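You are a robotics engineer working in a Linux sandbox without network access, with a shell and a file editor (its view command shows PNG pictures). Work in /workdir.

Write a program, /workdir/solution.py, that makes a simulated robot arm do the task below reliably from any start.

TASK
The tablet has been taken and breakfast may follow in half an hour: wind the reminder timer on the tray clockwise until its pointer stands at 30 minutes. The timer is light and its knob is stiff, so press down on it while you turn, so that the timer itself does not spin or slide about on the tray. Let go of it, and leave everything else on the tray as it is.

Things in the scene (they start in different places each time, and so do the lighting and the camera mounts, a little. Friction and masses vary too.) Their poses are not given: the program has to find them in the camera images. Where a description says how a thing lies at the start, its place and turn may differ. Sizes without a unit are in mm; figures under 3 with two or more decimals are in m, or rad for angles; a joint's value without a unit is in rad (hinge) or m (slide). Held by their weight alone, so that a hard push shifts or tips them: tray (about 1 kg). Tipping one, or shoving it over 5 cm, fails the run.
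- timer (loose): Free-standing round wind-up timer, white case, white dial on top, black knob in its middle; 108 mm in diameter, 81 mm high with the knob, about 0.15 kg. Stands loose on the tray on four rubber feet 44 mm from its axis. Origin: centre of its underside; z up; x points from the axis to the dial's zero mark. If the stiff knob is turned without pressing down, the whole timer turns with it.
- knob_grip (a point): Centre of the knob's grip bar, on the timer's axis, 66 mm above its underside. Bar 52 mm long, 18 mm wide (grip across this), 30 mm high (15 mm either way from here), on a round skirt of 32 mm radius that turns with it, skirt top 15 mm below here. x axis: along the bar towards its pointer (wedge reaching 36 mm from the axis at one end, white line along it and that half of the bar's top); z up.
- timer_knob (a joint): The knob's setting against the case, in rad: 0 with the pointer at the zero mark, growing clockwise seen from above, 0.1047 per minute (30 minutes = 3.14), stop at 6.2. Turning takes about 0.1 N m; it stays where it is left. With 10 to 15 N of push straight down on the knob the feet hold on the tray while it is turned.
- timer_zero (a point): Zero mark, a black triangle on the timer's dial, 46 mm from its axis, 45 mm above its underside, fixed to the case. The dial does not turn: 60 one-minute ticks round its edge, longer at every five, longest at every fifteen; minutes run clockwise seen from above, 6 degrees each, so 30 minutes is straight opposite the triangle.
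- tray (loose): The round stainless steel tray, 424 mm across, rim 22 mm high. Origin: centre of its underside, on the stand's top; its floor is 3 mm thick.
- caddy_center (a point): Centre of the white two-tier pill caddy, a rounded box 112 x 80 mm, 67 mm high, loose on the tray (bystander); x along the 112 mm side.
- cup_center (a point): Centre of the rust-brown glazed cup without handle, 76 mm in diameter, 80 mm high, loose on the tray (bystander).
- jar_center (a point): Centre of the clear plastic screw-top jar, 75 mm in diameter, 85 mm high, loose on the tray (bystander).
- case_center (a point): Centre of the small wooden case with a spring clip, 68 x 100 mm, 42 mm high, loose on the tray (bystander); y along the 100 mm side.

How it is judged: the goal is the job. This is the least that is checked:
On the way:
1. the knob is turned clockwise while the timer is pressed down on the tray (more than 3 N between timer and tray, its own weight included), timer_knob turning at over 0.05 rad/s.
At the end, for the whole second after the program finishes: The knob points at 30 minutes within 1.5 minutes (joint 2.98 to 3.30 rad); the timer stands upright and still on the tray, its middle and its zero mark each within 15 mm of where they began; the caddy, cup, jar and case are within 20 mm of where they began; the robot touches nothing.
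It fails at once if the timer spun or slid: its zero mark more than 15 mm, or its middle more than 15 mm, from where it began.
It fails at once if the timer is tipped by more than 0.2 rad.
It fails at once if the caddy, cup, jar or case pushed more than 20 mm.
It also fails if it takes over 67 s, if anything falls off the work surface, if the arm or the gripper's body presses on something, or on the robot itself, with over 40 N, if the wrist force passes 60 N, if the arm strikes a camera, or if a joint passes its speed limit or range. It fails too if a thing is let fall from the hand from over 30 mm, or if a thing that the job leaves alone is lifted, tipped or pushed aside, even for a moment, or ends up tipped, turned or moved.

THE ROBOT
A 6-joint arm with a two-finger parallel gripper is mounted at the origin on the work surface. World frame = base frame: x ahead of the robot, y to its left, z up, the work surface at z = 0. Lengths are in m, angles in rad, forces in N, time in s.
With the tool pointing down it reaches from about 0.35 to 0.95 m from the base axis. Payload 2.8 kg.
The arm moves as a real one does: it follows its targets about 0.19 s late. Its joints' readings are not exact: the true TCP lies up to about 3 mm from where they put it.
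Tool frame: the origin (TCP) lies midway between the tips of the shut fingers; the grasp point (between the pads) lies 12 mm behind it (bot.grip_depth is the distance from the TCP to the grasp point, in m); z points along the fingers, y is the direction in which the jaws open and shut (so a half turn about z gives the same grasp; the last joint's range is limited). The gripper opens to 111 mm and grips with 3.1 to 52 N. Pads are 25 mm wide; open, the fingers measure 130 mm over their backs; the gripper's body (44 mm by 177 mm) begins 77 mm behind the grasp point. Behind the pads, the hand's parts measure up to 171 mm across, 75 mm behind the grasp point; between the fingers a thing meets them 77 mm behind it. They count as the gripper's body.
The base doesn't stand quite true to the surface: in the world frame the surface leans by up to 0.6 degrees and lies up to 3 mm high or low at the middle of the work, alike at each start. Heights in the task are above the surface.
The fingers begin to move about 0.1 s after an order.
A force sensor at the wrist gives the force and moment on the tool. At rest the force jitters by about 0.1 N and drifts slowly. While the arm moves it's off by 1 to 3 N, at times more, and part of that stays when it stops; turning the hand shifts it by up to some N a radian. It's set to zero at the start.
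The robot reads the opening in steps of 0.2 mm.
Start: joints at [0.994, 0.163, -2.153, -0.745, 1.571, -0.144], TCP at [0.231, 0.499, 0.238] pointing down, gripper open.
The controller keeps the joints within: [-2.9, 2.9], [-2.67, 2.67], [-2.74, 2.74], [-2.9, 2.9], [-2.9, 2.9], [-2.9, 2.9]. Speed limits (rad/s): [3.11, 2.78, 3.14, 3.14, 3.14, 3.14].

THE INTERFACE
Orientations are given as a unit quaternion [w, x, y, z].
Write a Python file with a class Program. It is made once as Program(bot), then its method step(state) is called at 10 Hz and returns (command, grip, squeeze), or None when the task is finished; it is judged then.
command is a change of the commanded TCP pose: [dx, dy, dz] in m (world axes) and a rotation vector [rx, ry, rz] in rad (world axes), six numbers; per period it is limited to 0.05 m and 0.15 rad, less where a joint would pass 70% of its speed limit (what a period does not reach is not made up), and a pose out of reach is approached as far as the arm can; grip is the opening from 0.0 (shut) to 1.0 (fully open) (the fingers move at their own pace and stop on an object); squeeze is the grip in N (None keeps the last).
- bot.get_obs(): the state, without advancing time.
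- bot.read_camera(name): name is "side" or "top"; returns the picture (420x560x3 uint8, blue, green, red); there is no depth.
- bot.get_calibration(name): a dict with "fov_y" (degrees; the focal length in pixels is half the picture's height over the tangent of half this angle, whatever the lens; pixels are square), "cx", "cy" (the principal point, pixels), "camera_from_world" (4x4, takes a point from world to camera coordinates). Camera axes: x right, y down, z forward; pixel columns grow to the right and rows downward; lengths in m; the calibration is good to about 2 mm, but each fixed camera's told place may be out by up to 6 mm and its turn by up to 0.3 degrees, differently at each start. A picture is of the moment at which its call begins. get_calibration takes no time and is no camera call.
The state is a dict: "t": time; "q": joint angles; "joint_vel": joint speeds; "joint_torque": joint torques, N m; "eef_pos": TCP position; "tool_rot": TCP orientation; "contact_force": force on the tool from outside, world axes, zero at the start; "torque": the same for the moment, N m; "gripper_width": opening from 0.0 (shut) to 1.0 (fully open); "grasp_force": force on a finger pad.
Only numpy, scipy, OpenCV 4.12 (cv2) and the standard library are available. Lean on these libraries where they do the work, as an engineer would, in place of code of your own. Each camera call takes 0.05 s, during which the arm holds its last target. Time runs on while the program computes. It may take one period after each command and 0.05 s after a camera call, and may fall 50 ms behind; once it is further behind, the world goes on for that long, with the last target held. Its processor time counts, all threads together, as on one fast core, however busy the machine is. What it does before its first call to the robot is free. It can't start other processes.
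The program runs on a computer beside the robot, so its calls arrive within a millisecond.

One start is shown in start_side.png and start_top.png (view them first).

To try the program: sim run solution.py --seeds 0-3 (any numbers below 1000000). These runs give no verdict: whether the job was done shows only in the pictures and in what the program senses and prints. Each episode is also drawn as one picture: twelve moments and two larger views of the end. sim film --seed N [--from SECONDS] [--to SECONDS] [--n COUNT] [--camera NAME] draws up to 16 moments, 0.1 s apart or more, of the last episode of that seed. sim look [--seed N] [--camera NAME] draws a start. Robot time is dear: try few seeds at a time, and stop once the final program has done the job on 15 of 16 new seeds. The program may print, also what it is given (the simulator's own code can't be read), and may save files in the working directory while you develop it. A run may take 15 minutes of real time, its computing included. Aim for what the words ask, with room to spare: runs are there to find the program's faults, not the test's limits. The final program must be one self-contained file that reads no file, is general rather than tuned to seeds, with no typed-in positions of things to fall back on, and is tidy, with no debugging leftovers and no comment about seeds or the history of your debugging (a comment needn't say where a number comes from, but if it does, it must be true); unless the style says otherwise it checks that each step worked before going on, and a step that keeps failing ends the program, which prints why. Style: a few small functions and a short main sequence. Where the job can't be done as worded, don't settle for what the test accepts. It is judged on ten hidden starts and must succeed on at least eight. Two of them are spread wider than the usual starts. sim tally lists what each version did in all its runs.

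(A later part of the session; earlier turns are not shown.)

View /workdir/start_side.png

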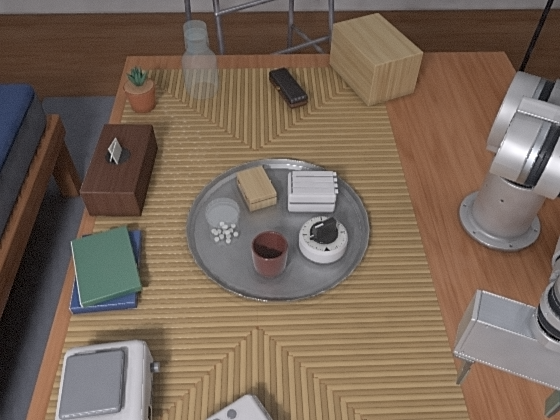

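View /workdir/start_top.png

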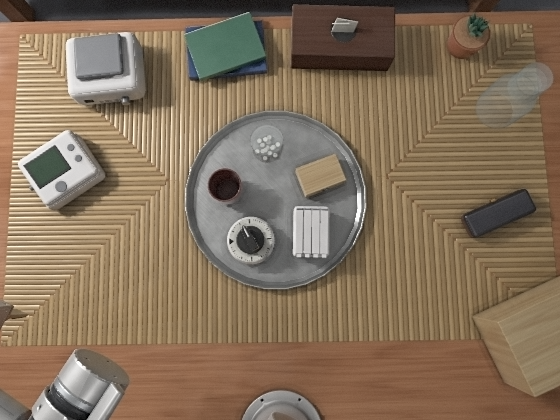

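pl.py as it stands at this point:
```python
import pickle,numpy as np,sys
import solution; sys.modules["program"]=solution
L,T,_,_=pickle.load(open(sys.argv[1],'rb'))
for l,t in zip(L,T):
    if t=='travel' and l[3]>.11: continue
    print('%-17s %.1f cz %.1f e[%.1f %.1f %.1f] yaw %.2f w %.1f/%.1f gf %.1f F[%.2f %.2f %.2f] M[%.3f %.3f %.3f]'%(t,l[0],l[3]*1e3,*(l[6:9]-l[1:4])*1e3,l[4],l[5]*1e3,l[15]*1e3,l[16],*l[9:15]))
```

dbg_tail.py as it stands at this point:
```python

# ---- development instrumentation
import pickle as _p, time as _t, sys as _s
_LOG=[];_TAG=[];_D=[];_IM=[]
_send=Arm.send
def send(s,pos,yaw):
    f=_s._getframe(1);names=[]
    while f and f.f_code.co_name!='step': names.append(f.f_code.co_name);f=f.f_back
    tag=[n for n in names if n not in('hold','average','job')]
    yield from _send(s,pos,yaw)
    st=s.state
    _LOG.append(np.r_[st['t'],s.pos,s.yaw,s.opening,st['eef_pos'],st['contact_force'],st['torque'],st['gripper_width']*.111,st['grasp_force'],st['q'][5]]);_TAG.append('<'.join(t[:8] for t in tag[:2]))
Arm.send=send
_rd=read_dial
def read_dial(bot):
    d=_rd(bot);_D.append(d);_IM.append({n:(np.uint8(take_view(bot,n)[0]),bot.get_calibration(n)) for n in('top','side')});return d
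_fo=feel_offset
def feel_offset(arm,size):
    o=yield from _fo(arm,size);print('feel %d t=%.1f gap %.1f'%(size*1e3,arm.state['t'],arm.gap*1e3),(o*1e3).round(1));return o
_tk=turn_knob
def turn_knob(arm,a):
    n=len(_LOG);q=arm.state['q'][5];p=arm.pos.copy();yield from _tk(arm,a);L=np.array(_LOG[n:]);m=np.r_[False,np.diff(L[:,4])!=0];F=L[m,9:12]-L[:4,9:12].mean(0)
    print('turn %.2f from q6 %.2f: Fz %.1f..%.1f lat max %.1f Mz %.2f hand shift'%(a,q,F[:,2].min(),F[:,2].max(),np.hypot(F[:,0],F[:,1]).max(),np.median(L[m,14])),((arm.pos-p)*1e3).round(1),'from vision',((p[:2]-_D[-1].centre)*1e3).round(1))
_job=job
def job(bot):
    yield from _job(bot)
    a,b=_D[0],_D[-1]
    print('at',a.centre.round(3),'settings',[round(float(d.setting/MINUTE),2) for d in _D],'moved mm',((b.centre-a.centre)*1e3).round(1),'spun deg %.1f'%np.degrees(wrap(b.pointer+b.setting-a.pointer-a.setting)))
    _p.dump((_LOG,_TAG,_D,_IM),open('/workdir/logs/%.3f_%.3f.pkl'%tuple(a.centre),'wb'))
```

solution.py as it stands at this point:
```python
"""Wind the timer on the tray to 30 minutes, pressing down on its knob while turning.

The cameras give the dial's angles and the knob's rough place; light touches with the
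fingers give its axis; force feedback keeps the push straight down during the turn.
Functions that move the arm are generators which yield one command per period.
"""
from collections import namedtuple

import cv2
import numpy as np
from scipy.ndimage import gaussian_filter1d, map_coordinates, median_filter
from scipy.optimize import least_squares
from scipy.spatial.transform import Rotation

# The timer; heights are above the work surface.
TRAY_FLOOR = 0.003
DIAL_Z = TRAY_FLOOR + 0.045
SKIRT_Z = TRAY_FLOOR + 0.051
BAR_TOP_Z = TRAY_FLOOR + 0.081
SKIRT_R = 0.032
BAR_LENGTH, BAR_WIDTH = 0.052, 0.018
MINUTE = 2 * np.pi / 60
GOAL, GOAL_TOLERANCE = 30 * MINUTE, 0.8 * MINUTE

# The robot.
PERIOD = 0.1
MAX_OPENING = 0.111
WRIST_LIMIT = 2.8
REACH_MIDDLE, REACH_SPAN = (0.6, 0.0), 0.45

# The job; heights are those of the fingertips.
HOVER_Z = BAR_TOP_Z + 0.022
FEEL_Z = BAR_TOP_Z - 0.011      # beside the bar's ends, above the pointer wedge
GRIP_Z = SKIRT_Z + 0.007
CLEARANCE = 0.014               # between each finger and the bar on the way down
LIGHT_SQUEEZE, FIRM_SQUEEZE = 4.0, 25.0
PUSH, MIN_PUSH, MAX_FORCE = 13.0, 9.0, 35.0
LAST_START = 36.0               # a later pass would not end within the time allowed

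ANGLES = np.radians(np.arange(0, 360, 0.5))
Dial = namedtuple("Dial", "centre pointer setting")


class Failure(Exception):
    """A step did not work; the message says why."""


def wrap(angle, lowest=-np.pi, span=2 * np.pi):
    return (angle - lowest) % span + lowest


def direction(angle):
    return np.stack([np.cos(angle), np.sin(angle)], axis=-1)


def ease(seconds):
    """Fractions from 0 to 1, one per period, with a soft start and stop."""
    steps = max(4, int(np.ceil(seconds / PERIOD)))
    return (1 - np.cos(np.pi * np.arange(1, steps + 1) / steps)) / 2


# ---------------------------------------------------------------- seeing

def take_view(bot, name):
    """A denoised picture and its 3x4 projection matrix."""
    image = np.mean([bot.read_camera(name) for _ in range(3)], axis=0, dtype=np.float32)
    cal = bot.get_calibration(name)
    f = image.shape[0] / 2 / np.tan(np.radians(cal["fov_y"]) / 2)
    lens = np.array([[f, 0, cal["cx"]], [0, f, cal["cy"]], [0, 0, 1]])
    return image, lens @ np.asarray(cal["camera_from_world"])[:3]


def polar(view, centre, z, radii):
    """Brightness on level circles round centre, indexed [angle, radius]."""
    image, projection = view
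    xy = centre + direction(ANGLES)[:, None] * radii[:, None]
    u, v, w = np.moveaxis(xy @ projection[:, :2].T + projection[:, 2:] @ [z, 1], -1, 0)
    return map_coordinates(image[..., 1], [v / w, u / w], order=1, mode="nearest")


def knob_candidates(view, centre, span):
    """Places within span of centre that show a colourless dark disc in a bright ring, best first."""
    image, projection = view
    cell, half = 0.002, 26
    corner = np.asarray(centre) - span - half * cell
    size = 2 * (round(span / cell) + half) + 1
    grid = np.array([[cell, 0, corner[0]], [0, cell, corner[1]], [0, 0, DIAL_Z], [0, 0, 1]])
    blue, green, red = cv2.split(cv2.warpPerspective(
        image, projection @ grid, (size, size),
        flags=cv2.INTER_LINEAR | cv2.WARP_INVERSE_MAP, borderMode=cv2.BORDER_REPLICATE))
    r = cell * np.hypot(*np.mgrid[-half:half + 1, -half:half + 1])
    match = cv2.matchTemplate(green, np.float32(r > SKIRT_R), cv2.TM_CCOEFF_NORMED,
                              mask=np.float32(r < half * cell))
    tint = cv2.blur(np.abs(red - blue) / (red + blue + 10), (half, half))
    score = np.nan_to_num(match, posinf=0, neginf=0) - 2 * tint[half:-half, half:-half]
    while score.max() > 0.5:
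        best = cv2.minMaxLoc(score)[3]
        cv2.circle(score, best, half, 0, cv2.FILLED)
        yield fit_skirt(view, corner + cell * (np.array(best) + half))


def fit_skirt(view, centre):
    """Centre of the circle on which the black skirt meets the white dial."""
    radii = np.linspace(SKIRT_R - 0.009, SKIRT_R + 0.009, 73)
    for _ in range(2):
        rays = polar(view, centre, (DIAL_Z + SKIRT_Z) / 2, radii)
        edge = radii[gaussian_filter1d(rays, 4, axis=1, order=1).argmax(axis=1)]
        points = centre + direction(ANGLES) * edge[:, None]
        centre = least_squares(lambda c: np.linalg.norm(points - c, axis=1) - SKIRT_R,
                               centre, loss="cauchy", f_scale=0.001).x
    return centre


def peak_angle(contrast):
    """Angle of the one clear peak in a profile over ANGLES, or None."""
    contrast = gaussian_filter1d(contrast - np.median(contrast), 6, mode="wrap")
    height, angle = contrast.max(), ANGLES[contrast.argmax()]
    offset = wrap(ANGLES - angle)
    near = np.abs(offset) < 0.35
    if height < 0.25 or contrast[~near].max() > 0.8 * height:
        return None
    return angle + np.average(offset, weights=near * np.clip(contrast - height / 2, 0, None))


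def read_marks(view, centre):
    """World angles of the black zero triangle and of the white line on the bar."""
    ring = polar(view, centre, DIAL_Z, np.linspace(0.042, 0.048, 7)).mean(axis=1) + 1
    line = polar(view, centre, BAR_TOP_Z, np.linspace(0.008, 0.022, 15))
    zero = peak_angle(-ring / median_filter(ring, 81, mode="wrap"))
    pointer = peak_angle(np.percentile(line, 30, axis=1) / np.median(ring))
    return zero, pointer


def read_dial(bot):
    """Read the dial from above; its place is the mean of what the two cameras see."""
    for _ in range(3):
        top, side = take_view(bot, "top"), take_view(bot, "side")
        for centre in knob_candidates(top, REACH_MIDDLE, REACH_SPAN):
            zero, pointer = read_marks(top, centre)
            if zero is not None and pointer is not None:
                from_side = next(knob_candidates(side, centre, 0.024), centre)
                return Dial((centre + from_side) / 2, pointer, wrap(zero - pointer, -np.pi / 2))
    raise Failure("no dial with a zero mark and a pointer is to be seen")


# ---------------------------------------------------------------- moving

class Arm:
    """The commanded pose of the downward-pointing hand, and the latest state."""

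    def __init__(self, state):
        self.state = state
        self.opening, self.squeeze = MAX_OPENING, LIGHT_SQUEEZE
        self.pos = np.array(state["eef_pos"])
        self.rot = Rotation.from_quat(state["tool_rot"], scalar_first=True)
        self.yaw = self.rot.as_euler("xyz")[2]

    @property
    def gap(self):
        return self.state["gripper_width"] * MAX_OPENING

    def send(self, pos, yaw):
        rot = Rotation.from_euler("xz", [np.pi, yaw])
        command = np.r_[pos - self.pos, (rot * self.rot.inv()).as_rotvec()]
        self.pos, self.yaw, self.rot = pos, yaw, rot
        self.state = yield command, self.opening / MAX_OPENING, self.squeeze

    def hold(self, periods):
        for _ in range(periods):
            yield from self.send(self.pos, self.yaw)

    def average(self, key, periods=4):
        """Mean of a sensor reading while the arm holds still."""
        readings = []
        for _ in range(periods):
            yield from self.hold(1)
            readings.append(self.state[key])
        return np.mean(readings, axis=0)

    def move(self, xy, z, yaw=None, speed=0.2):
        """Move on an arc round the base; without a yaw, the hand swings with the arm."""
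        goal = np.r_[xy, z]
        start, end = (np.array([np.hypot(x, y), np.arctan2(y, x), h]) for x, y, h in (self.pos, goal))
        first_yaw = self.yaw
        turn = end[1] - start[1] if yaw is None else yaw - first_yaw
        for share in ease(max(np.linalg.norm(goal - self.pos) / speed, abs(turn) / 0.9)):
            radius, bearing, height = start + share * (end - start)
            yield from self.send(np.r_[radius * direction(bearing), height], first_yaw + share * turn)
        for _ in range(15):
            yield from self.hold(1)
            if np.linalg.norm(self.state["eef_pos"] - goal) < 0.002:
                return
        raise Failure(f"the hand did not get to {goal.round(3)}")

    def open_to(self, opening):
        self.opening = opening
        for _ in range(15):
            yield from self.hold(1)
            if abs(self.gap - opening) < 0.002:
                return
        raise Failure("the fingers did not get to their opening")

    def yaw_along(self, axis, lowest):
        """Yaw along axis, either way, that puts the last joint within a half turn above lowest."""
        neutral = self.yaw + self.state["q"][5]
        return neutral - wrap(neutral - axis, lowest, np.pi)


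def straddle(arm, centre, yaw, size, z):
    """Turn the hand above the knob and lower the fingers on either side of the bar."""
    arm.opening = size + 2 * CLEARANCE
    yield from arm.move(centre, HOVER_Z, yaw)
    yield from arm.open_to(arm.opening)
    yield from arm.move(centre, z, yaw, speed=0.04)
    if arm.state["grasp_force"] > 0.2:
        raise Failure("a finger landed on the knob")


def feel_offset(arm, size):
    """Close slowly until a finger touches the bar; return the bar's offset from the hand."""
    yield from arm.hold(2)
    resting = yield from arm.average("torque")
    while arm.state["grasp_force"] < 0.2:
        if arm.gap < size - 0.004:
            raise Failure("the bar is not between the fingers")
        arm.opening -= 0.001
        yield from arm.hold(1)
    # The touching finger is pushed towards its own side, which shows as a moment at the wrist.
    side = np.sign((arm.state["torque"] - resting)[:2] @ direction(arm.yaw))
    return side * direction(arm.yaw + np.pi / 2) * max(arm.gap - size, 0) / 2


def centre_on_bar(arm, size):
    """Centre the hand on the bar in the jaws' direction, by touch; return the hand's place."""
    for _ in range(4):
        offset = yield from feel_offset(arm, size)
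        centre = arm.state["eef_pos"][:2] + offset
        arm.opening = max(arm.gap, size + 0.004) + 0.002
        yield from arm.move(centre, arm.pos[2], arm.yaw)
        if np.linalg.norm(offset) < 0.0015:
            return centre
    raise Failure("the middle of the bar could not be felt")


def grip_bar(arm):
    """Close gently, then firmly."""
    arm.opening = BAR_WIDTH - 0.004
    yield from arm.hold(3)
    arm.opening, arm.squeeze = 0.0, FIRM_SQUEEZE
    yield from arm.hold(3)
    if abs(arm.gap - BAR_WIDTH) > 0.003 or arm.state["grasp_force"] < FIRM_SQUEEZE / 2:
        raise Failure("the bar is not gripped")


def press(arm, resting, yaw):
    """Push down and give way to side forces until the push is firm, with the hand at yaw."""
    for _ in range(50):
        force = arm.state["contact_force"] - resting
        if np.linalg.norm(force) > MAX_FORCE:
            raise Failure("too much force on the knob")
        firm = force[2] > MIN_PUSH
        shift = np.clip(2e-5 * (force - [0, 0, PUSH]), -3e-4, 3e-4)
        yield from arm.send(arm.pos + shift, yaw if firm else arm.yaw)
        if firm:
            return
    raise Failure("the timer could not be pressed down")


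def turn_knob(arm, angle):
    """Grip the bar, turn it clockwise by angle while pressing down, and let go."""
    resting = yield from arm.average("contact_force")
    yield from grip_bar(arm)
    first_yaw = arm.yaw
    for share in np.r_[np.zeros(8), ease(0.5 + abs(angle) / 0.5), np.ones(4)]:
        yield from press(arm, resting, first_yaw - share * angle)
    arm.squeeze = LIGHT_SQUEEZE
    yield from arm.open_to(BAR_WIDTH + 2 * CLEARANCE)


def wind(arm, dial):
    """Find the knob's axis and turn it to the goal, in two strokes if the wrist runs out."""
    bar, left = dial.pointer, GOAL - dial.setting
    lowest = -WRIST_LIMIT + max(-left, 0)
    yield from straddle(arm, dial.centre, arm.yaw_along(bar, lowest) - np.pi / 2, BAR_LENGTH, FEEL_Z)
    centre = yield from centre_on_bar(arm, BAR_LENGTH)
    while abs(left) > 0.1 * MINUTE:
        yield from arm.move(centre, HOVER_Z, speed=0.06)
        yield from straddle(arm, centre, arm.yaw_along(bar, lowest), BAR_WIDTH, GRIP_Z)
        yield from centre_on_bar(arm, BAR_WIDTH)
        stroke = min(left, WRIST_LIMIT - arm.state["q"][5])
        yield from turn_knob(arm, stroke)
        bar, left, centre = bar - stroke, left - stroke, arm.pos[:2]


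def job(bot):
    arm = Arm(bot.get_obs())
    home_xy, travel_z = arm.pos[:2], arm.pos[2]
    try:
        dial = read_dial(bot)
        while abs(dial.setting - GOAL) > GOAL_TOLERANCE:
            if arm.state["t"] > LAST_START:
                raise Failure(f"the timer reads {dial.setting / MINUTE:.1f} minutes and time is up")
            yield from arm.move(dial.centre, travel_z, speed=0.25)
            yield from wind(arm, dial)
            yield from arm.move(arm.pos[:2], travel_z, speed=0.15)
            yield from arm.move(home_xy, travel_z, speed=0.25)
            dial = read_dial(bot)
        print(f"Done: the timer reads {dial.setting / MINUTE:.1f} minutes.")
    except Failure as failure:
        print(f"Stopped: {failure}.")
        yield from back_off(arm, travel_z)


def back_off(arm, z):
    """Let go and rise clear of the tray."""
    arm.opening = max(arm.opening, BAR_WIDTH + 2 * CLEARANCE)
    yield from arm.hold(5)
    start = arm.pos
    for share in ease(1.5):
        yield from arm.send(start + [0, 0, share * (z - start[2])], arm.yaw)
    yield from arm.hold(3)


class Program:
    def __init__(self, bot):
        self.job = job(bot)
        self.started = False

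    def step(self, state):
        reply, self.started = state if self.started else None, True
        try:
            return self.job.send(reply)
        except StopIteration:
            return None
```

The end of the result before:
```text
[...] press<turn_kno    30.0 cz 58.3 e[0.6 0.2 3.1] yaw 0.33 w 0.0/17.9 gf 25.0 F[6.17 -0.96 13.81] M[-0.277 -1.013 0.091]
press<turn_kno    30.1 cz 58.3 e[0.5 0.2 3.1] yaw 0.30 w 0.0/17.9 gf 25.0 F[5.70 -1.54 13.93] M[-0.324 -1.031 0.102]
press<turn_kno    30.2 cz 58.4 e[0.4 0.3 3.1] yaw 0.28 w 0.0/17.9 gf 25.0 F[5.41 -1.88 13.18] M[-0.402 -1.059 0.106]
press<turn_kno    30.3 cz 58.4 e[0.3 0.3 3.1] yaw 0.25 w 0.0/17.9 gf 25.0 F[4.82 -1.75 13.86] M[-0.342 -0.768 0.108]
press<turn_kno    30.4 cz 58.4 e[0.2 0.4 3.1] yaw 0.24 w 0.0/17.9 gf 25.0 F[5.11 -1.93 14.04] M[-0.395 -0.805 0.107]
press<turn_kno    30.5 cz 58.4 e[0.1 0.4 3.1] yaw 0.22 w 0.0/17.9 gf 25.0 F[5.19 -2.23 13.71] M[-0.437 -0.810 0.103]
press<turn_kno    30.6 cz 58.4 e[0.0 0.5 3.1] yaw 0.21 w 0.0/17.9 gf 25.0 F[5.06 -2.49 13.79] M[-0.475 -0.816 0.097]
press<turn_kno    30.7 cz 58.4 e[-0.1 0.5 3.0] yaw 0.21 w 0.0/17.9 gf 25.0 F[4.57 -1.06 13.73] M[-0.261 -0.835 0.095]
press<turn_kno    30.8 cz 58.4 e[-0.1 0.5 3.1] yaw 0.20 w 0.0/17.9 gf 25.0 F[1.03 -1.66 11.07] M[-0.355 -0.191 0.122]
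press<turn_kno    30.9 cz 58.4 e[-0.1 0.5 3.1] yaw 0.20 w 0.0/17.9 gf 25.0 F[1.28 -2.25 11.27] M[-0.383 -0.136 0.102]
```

```bash
cd /workdir; cat > x.py <<'E'
def turn_knob(arm, angle):
    resting = yield from arm.average("contact_force")
    arm.opening=0.;arm.squeeze=4.;yield from arm.hold(3)
    arm.squeeze=7.;yield from arm.hold(2)
    y0=arm.yaw
    for i in range(18):
        if arm.state['contact_force'][2]>25: break
        yield from arm.send(arm.pos-[0,0,.0002],y0)
    for s in ease(.5+angle/.5):
        fz=arm.state['contact_force'][2]
        yield from arm.send(arm.pos-[0,0,.00008*(fz<20)],y0-s*angle)
    yield from arm.hold(4)
    arm.squeeze = LIGHT_SQUEEZE
    yield from arm.open_to(BAR_WIDTH + 2 * CLEARANCE)
E
cat solution.py x.py dbg_tail.py > dbg.py; sim run dbg.py --seeds 0; python3 pl.py logs/0.601_0.033.pkl | grep turn_kno | cut -c18-
```

```text
seed 0: ran (35.33 s, 0.12 s of it while the program computed)
  peaks (forces smoothed over 0.04 s; joint_speed as a share of its limit): {'wrist_N': 15.34, 'joint_speed': 0.43}
  printed:
    feel 52 t=8.5 gap 62.1 [-4.  -3.1]
    feel 52 t=11.2 gap 52.2 [-0.1 -0.1]
    feel 18 t=18.6 gap 25.2 [ 2.2 -2.9]
    feel 18 t=20.9 gap 17.9 [-0.  0.]
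    turn 1.95 from q6 -0.73: Fz 11.6..14.8 lat max 8.1 Mz 0.11 hand shift [ 0.   0.  -7.1] from vision [-1.4 -4.6]
    Done: the timer reads 29.7 minutes.
    at [0.601 0.033] settings [11.42, 29.73] moved mm [0.7 1. ] spun deg -0.7
seed 0 drawn, picture: /workdir/pics/film_20_0.png
1 run
 21.5 cz 61.0 e[0.0 -0.0 0.3] yaw 0.65 w 24.0/24.1 gf 0.0 F[-0.09 0.11 -0.18] M[0.012 -0.006 0.009]
 21.6 cz 61.0 e[0.0 -0.0 0.3] yaw 0.65 w 24.0/24.1 gf 0.0 F[0.28 0.37 -0.07] M[-0.004 -0.006 0.005]
 21.7 cz 61.0 e[-0.0 -0.0 0.3] yaw 0.65 w 24.0/24.1 gf 0.0 F[0.18 0.22 -0.13] M[0.000 0.001 -0.006]
 21.8 cz 61.0 e[-0.0 -0.0 0.3] yaw 0.65 w 24.0/24.1 gf 0.0 F[0.27 0.39 -0.00] M[-0.002 0.008 0.004]
 21.9 cz 61.0 e[-0.0 -0.0 0.3] yaw 0.65 w 0.0/24.1 gf 0.0 F[0.23 0.20 0.14] M[0.005 0.022 0.003]
 22.0 cz 61.0 e[0.4 -0.0 0.5] yaw 0.65 w 0.0/17.9 gf 4.0 F[-0.07 0.70 -1.32] M[0.006 0.058 -0.009]
 22.1 cz 61.0 e[0.6 -0.1 0.6] yaw 0.65 w 0.0/17.9 gf 4.0 F[0.18 0.16 -1.42] M[0.005 0.003 -0.007]
 22.2 cz 61.0 e[0.6 -0.1 0.6] yaw 0.65 w 0.0/17.9 gf 7.0 F[-0.13 0.23 -1.59] M[-0.011 -0.006 -0.002]
 22.3 cz 61.0 e[0.5 -0.1 0.6] yaw 0.65 w 0.0/17.9 gf 7.0 F[0.28 0.38 -0.96] M[-0.008 -0.037 0.007]
 22.4 cz 60.8 e[0.4 -0.1 0.7] yaw 0.65 w 0.0/17.9 gf 7.0 F[0.86 0.40 0.62] M[-0.020 -0.175 -0.011]
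 22.5 cz 60.6 e[0.4 -0.0 0.9] yaw 0.65 w 0.0/17.9 gf 7.0 F[0.74 -0.00 0.27] M[-0.033 -0.185 -0.015]
 22.6 cz 60.4 e[0.4 -0.1 1.0] yaw 0.65 w 0.0/17.9 gf 7.0 F[0.95 -0.12 0.57] M[-0.038 -0.170 -0.019]
 22.7 cz 60.2 e[0.4 -0.1 1.2] yaw 0.65 w 0.0/17.9 gf 7.0 F[0.49 -0.16 0.57] M[-0.039 -0.154 0.028]
 22.8 cz 60.0 e[0.4 -0.1 1.4] yaw 0.65 w 0.0/17.9 gf 7.0 F[0.72 -0.00 0.60] M[-0.026 -0.160 0.038]
 22.9 cz 59.8 e[0.4 -0.0 1.7] yaw 0.65 w 0.0/17.9 gf 7.0 F[1.11 0.20 0.57] M[-0.052 -0.143 0.032]
 23.0 cz 59.6 e[0.4 -0.1 1.9] yaw 0.65 w 0.0/17.9 gf 7.0 F[0.64 -0.20 0.41] M[-0.034 -0.153 0.017]
 23.1 cz 59.4 e[0.4 -0.1 2.1] yaw 0.65 w 0.0/17.9 gf 7.0 F[0.45 -0.04 0.59] M[-0.044 -0.124 0.040]
 23.2 cz 59.2 e[0.6 -0.1 2.1] yaw 0.65 w 0.0/17.9 gf 7.0 F[-5.61 1.17 11.14] M[0.214 1.190 0.010]
 23.3 cz 59.0 e[0.7 -0.0 2.1] yaw 0.65 w 0.0/17.9 gf 7.0 F[-5.76 2.35 12.74] M[0.512 1.188 0.010]
 23.4 cz 58.8 e[0.7 0.0 2.2] yaw 0.65 w 0.0/17.9 gf 7.0 F[-5.54 3.01 13.24] M[0.616 1.189 0.015]
 23.5 cz 58.6 e[0.8 0.0 2.2] yaw 0.65 w 0.0/17.9 gf 7.0 F[-5.57 3.15 13.03] M[0.701 1.163 0.009]
 23.6 cz 58.4 e[0.9 -0.0 2.3] yaw 0.65 w 0.0/17.9 gf 7.0 F[-4.94 3.87 13.18] M[0.814 1.109 0.004]
 23.7 cz 58.2 e[0.8 -0.0 2.3] yaw 0.65 w 0.0/17.9 gf 7.0 F[-5.38 4.20 13.07] M[0.921 1.048 -0.004]
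 23.8 cz 58.0 e[0.8 0.1 2.3] yaw 0.65 w 0.0/17.9 gf 7.0 F[-4.87 4.64 13.46] M[0.975 1.024 0.011]
 23.9 cz 57.8 e[0.9 0.1 2.4] yaw 0.65 w 0.0/17.9 gf 7.0 F[-4.79 4.98 13.34] M[1.039 0.990 -0.001]
 24.0 cz 57.6 e[0.9 0.1 2.4] yaw 0.65 w 0.0/17.9 gf 7.0 F[-4.57 4.02 13.37] M[0.881 0.971 0.001]
 24.1 cz 57.4 e[0.9 0.0 2.4] yaw 0.65 w 0.0/17.9 gf 7.0 F[-4.12 4.49 13.10] M[0.937 0.851 -0.027]
 24.2 cz 57.3 e[0.9 0.0 2.3] yaw 0.65 w 0.0/17.9 gf 7.0 F[-3.69 4.51 13.25] M[0.969 0.807 -0.020]
 24.3 cz 57.2 e[0.9 0.0 2.3] yaw 0.64 w 0.0/17.9 gf 7.0 F[-3.17 4.47 13.14] M[0.969 0.731 0.040]
 24.4 cz 57.2 e[0.9 0.0 2.1] yaw 0.63 w 0.0/17.9 gf 7.0 F[-2.75 4.18 12.29] M[0.880 0.571 0.086]
 24.5 cz 57.1 e[0.9 0.0 2.1] yaw 0.61 w 0.0/17.9 gf 7.0 F[-2.92 3.52 12.44] M[0.840 0.567 0.104]
 24.6 cz 57.0 e[1.0 0.0 2.2] yaw 0.59 w 0.0/17.9 gf 7.0 F[-2.96 4.10 13.56] M[0.828 0.680 0.109]
 24.7 cz 56.9 e[0.9 -0.0 2.2] yaw 0.56 w 0.0/17.9 gf 7.0 F[-3.42 4.07 13.56] M[0.823 0.610 0.094]
 24.8 cz 56.8 e[0.9 0.0 2.2] yaw 0.53 w 0.0/17.9 gf 7.0 F[-2.52 2.94 13.53] M[0.708 0.403 0.110]
 24.9 cz 56.8 e[1.0 -0.0 2.3] yaw 0.49 w 0.0/17.9 gf 7.0 F[-3.11 2.86 12.94] M[0.634 0.647 0.098]
 25.0 cz 56.7 e[1.0 -0.0 2.3] yaw 0.45 w 0.0/17.9 gf 7.0 F[-2.62 2.65 12.44] M[0.541 0.451 0.111]
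 25.1 cz 56.6 e[1.0 -0.1 2.3] yaw 0.41 w 0.0/17.9 gf 7.0 F[-2.11 1.90 13.11] M[0.441 0.588 0.121]
 25.2 cz 56.5 e[1.1 -0.1 2.3] yaw 0.36 w 0.0/17.9 gf 7.0 F[-2.66 0.81 13.62] M[0.300 0.569 0.116]
 25.3 cz 56.4 e[1.1 -0.1 2.3] yaw 0.31 w 0.0/17.9 gf 7.0 F[-0.66 -0.79 12.61] M[0.125 0.180 0.097]
 25.4 cz 56.4 e[1.1 -0.1 2.4] yaw 0.26 w 0.0/17.9 gf 7.0 F[-0.56 -0.80 12.65] M[-0.068 0.071 0.107]
 25.5 cz 56.3 e[1.1 -0.2 2.4] yaw 0.20 w 0.0/17.9 gf 7.0 F[-0.77 -1.26 12.12] M[-0.270 0.294 0.101]
 25.6 cz 56.2 e[1.2 -0.2 2.5] yaw 0.14 w 0.0/17.9 gf 7.0 F[-1.13 -3.31 12.58] M[-0.516 0.343 0.112]
 25.7 cz 56.1 e[1.2 -0.3 2.5] yaw 0.08 w 0.0/17.9 gf 7.0 F[-2.53 -2.71 14.02] M[-0.507 0.375 0.109]
 25.8 cz 56.0 e[1.2 -0.4 2.5] yaw 0.02 w 0.0/17.9 gf 7.0 F[-1.27 -2.68 14.67] M[-0.582 0.310 0.090]
 25.9 cz 56.0 e[1.2 -0.4 2.5] yaw -0.05 w 0.0/17.9 gf 7.0 F[0.75 -4.53 11.82] M[-0.817 -0.038 0.122]
 26.0 cz 55.9 e[1.2 -0.5 2.5] yaw -0.12 w 0.0/17.9 gf 7.0 F[0.59 -4.66 14.34] M[-0.882 -0.142 0.108]
 26.1 cz 55.8 e[1.2 -0.6 2.5] yaw -0.19 w 0.0/17.9 gf 7.0 F[-0.21 -5.21 12.60] M[-0.859 0.010 0.087]
 26.2 cz 55.7 e[1.2 -0.7 2.5] yaw -0.26 w 0.0/17.9 gf 7.0 F[-0.65 -4.89 11.96] M[-0.914 0.232 0.119]
 26.3 cz 55.6 e[1.2 -0.7 2.5] yaw -0.32 w 0.0/17.9 gf 7.0 F[-0.64 -5.23 12.81] M[-1.025 0.130 0.119]
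 26.4 cz 55.6 e[1.2 -0.8 2.5] yaw -0.39 w 0.0/17.9 gf 7.0 F[0.20 -7.14 12.79] M[-1.100 0.051 0.117]
 26.5 cz 55.5 e[1.1 -0.9 2.5] yaw -0.46 w 0.0/17.9 gf 7.0 F[0.81 -6.48 12.81] M[-1.162 0.027 0.099]
 26.6 cz 55.4 e[1.0 -0.9 2.4] yaw -0.53 w 0.0/17.9 gf 7.0 F[0.14 -7.22 12.32] M[-1.243 0.101 0.093]
 26.7 cz 55.3 e[1.0 -1.0 2.4] yaw -0.60 w 0.0/17.9 gf 7.0 F[-0.54 -5.67 14.09] M[-1.239 0.227 0.118]
 26.8 cz 55.2 e[0.9 -1.1 2.3] yaw -0.66 w 0.0/17.9 gf 7.0 F[-0.90 -7.78 11.71] M[-1.332 0.228 0.085]
 26.9 cz 55.2 e[0.8 -1.0 2.2] yaw -0.73 w 0.0/17.9 gf 7.0 F[-3.49 -5.93 13.71] M[-1.163 0.465 0.109]
 27.0 cz 55.1 e[0.8 -1.0 2.2] yaw -0.79 w 0.0/17.9 gf 7.0 F[-2.27 -7.00 12.45] M[-1.242 0.388 0.114]
 27.1 cz 55.0 e[0.7 -1.0 2.1] yaw -0.85 w 0.0/17.9 gf 7.0 F[-1.64 -7.17 13.73] M[-1.361 0.594 0.108]
 27.2 cz 54.9 e[0.7 -1.1 2.1] yaw -0.91 w 0.0/17.9 gf 7.0 F[-2.86 -7.07 12.24] M[-1.244 0.565 0.109]
 27.3 cz 54.8 e[0.6 -1.1 2.0] yaw -0.96 w 0.0/17.9 gf 7.0 F[-2.90 -7.17 13.67] M[-1.317 0.767 0.108]
 27.4 cz 54.8 e[0.6 -1.0 2.0] yaw -1.01 w 0.0/17.9 gf 7.0 F[-2.72 -5.70 11.69] M[-1.028 0.591 0.097]
 27.5 cz 54.7 e[0.5 -1.1 2.0] yaw -1.06 w 0.0/17.9 gf 7.0 F[-3.37 -5.16 13.37] M[-1.053 0.731 0.097]
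 27.6 cz 54.6 e[0.4 -1.0 1.9] yaw -1.10 w 0.0/17.9 gf 7.0 F[-3.35 -5.30 12.32] M[-1.025 0.736 0.101]
 27.7 cz 54.5 e[0.4 -1.0 1.9] yaw -1.14 w 0.0/17.9 gf 7.0 F[-4.22 -5.52 12.30] M[-1.016 0.807 0.095]
 27.8 cz 54.4 e[0.4 -1.0 1.8] yaw -1.18 w 0.0/17.9 gf 7.0 F[-3.69 -5.01 12.85] M[-0.973 0.831 0.093]
 27.9 cz 54.4 e[0.3 -1.0 1.8] yaw -1.21 w 0.0/17.9 gf 7.0 F[-4.07 -5.99 12.53] M[-0.927 0.808 0.114]
 28.0 cz 54.3 e[0.3 -1.0 1.7] yaw -1.24 w 0.0/17.9 gf 7.0 F[-4.12 -5.91 13.35] M[-0.940 0.880 0.103]
 28.1 cz 54.2 e[0.2 -1.0 1.7] yaw -1.26 w 0.0/17.9 gf 7.0 F[-3.13 -4.99 12.50] M[-0.825 0.727 0.095]
 28.2 cz 54.1 e[0.2 -1.0 1.7] yaw -1.28 w 0.0/17.9 gf 7.0 F[-2.95 -4.14 13.62] M[-0.818 0.778 0.113]
 28.3 cz 54.0 e[0.2 -0.9 1.7] yaw -1.29 w 0.0/17.9 gf 7.0 F[-5.78 -4.04 11.53] M[-0.688 1.111 0.098]
 28.4 cz 54.0 e[0.2 -1.0 1.7] yaw -1.30 w 0.0/17.9 gf 7.0 F[-5.65 -4.12 14.38] M[-0.738 1.166 0.111]
 28.5 cz 53.9 e[0.1 -0.9 1.6] yaw -1.30 w 0.0/17.9 gf 7.0 F[-4.14 -4.08 12.23] M[-0.656 0.890 0.109]
 28.6 cz 53.9 e[0.1 -0.9 1.6] yaw -1.30 w 0.0/17.9 gf 7.0 F[-3.62 -4.14 13.61] M[-0.633 0.807 0.114]
 28.7 cz 53.9 e[0.1 -0.9 1.5] yaw -1.30 w 0.0/17.9 gf 7.0 F[-2.96 -3.62 13.30] M[-0.600 0.704 0.099]
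 28.8 cz 53.9 e[0.1 -0.9 1.5] yaw -1.30 w 0.0/17.9 gf 7.0 F[-3.25 -3.72 13.50] M[-0.584 0.717 0.092]
 28.9 cz 53.9 e[0.1 -0.9 1.5] yaw -1.30 w 0.0/17.9 gf 7.0 F[-3.11 -3.32 13.67] M[-0.587 0.734 0.097]
 29.0 cz 53.9 e[-0.0 -0.9 1.4] yaw -1.30 w 46.0/18.1 gf 4.0 F[-0.25 -2.57 4.97] M[-0.396 0.140 0.079]
 29.1 cz 53.9 e[-0.3 -0.8 0.8] yaw -1.30 w 46.0/25.6 gf 0.0 F[0.57 -1.03 0.47] M[-0.044 -0.020 -0.004]
 29.2 cz 53.9 e[-0.6 -0.8 0.0] yaw -1.30 w 46.0/37.4 gf 0.0 F[0.51 -1.28 -0.07] M[-0.044 0.002 -0.014]
 29.3 cz 53.9 e[-0.7 -0.8 -0.2] yaw -1.30 w 46.0/44.9 gf 0.0 F[0.17 -0.91 0.04] M[-0.023 0.012 -0.000]
```

```bash
cd /workdir; python3 - <<'E'
s=open('solution.py').read()
def rep(a,b):
    global s
    assert s.count(a)==1,a
    s=s.replace(a,b)
rep('''fingers give its axis; force feedback keeps the push straight down during the turn.
''','''fingers give its axis. During the turn the pads creep down the knob's bar under a light
grip, so that their friction gives a steady push although the arm is stiff.
''')
rep('''GRIP_Z = SKIRT_Z + 0.007
CLEARANCE = 0.014               # between each finger and the bar on the way down
LIGHT_SQUEEZE, FIRM_SQUEEZE = 4.0, 25.0
PUSH, MIN_PUSH, MAX_FORCE = 13.0, 9.0, 35.0
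LAST_START = 36.0               # a later pass would not end within the time allowed
''','''GRIP_Z = SKIRT_Z + 0.011        # leaves room to creep down
CLEARANCE = 0.016               # between each finger and the bar on the way down
TOUCH_SQUEEZE, MIN_SQUEEZE, MAX_SQUEEZE = 4.0, 6.5, 16.0
MIN_PUSH, PUSH, MAX_PUSH, MAX_FORCE = 9.0, 13.0, 17.0, 35.0
TRIES = 3
LAST_START = 38.0               # a later try would not end within the time allowed
''')
rep("MAX_OPENING, LIGHT_SQUEEZE","MAX_OPENING, TOUCH_SQUEEZE")
rep('''first_yaw + share * turn)
''','''first_yaw + share * turn)
            if z < start[2] - 0.005 and self.state["contact_force"][2] > 8:
                raise Failure("the hand met something on the way down")
''')
rep('''    yield from arm.hold(2)
    resting = yield from arm.average("torque")''','''    resting = yield from arm.average("torque")''')
rep('''        arm.opening = max(arm.gap, size + 0.004) + 0.002
        yield from arm.move(centre, arm.pos[2], arm.yaw)
''','''        arm.opening = max(arm.gap, size + 0.002) + 0.002
        yield from arm.move(centre, arm.pos[2], arm.yaw)
        arm.opening = size + 0.005
''')
a=s.index('def grip_bar');b=s.index('def wind(')
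s=s[:a]+'''def press(arm, resting, yaw):
    """Creep down, giving way to side forces; turn the hand to yaw once the push is firm."""
    for _ in range(40):
        force = arm.state["contact_force"] - resting
        if np.linalg.norm(force) > MAX_FORCE:
            raise Failure("too much force on the knob")
        if force[2] > MIN_PUSH / 2:
            arm.squeeze = np.clip(arm.squeeze + 0.05 * (PUSH - force[2]), MIN_SQUEEZE, MAX_SQUEEZE)
        firm = force[2] > MIN_PUSH
        shift = [1e-5, 1e-5, 2e-5] * (force - [0, 0, MAX_PUSH])
        yield from arm.send(arm.pos + shift, yaw if firm else arm.yaw)
        if firm:
            return
        if arm.state["eef_pos"][2] < SKIRT_Z - 0.01:
            break
    raise Failure("the timer could not be pressed down")


def turn_knob(arm, angle):
    """Grip the bar, turn it clockwise by angle while pressing down, and let go."""
    resting = yield from arm.average("contact_force")
    arm.opening, arm.squeeze = 0.0, MIN_SQUEEZE
    yield from arm.hold(2)
    first_yaw = arm.yaw
    for share in np.r_[np.zeros(3), ease(0.5 + abs(angle) / 0.55), np.ones(4)]:
        if abs(arm.gap - BAR_WIDTH) > 0.003:
            raise Failure("the bar is not gripped")
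        yield from press(arm, resting, first_yaw - share * angle)
    arm.squeeze = TOUCH_SQUEEZE
    yield from arm.open_to(BAR_WIDTH + 2 * CLEARANCE)


'''+s[b:]
a=s.index('def job(');b=s.index('class Program')
s=s[:a]+'''def withdraw(arm, home):
    """Let go, rise clear of the tray and leave the cameras' view of it."""
    yield from arm.open_to(max(arm.opening, BAR_WIDTH + 2 * CLEARANCE))
    yield from arm.move(arm.pos[:2], home[2])
    yield from arm.move(home[:2], home[2], speed=0.3)


def job(bot):
    arm = Arm(bot.get_obs())
    home, tries = arm.pos, 0
    dial = read_dial(bot)
    while abs(dial.setting - GOAL) > GOAL_TOLERANCE:
        tries += 1
        if tries > TRIES or arm.state["t"] > LAST_START:
            raise Failure(f"out of tries or time with the timer at {dial.setting / MINUTE:.1f} minutes")
        try:
            yield from arm.move(dial.centre, home[2], speed=0.3)
            yield from wind(arm, dial)
        except Failure as failure:
            print(f"Try {tries} failed: {failure}.")
        yield from withdraw(arm, home)
        dial = read_dial(bot)
    print(f"Done: the timer reads {dial.setting / MINUTE:.1f} minutes.")


'''+s[b:]
rep('''        except StopIteration:
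            return None
''','''        except Failure as failure:
            print(f"Stopped: {failure}.")
        except StopIteration:
            pass
        return None
''')
open('solution.py','w').write(s)
E
sed -i "s/lat max %.1f Mz/lat max %.1f mean %.1f Mz/; s/np.hypot(F\[:,0\],F\[:,1\]).max(),/np.hypot(F[:,0],F[:,1]).max(),np.hypot(F[:,0],F[:,1]).mean(),/" dbg_tail.py
cat solution.py dbg_tail.py > dbg.py; sim run dbg.py --seeds 0-3
```

```text
seed 0: ran (32.02 s, 0.12 s of it while the program computed)
  peaks (forces smoothed over 0.04 s; joint_speed as a share of its limit): {'wrist_N': 16.22, 'joint_speed': 0.43}
  printed:
    feel 52 t=8.4 gap 62.1 [-4.  -3.1]
    feel 52 t=10.2 gap 52.2 [-0.1 -0.1]
    feel 18 t=17.6 gap 25.2 [ 2.2 -2.9]
    feel 18 t=19.3 gap 17.9 [-0.  0.]
    turn 1.95 from q6 -0.73: Fz 9.8..14.4 lat max 8.7 mean 6.3 Mz 0.11 hand shift [-2.4 -0.7 -6.1] from vision [-1.3 -4.6]
    Done: the timer reads 29.7 minutes.
    at [0.601 0.033] settings [11.42, 29.7] moved mm [1.6 2. ] spun deg -0.7
seed 1: ran (31.72 s, 0.12 s of it while the program computed)
  peaks (forces smoothed over 0.04 s; joint_speed as a share of its limit): {'wrist_N': 14.72, 'joint_speed': 0.43}
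  printed:
    feel 52 t=7.9 gap 63.2 [ 4.7 -3.1]
    feel 52 t=9.5 gap 52.2 [-0.1  0. ]
    feel 18 t=16.3 gap 31.2 [-3.6 -5.5]
    feel 18 t=18.2 gap 17.9 [-0. -0.]
    turn 2.35 from q6 -2.50: Fz 10.9..14.4 lat max 7.6 mean 5.0 Mz 0.11 hand shift [-2.3 -1.1 -7.6] from vision [ 1.5 -6.5]
    Done: the timer reads 29.6 minutes.
    at [0.517 0.118] settings [7.53, 29.63] moved mm [1.8 0.9] spun deg 0.2
seed 2: ran (32.92 s, 0.12 s of it while the program computed)
  peaks (forces smoothed over 0.04 s; joint_speed as a share of its limit): {'wrist_N': 14.99, 'joint_speed': 0.43}
  printed:
    feel 52 t=11.1 gap 52.2 [ 0.1 -0.1]
    feel 18 t=16.5 gap 46.2 [-10.3  -9.6]
    feel 18 t=18.3 gap 17.9 [-0. -0.]
    turn 2.43 from q6 0.30: Fz 11.0..14.8 lat max 7.0 mean 3.6 Mz 0.11 hand shift [-0.1 -1.5 -8. ] from vision [-9.9 -8.7]
    Done: the timer reads 30.0 minutes.
    at [ 0.553 -0.213] settings [6.84, 29.96] moved mm [ 1.5 -0.4] spun deg 0.6
seed 3: ran (32.12 s, 0.12 s of it while the program computed)
  peaks (forces smoothed over 0.04 s; joint_speed as a share of its limit): {'wrist_N': 16.88, 'joint_speed': 0.43}
  printed:
    feel 52 t=9.1 gap 54.2 [-0.6 -0.9]
    feel 18 t=17.1 gap 20.1 [-0.9  0.6]
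    turn 2.81 from q6 -1.13: Fz 11.8..15.0 lat max 8.3 mean 3.1 Mz 0.11 hand shift [-1.1 -0.3 -8.3] from vision [-1.3 -0.3]
    Done: the timer reads 30.0 minutes.
    at [ 0.637 -0.004] settings [3.15, 29.98] moved mm [1.7 0.1] spun deg 0.6
seed 0 drawn, picture: /workdir/pics/film_24_0.png
seed 1 drawn, picture: /workdir/pics/film_24_1.png
seed 2 drawn, picture: /workdir/pics/film_24_2.png
seed 3 drawn, picture: /workdir/pics/film_24_3.png
4 run
```

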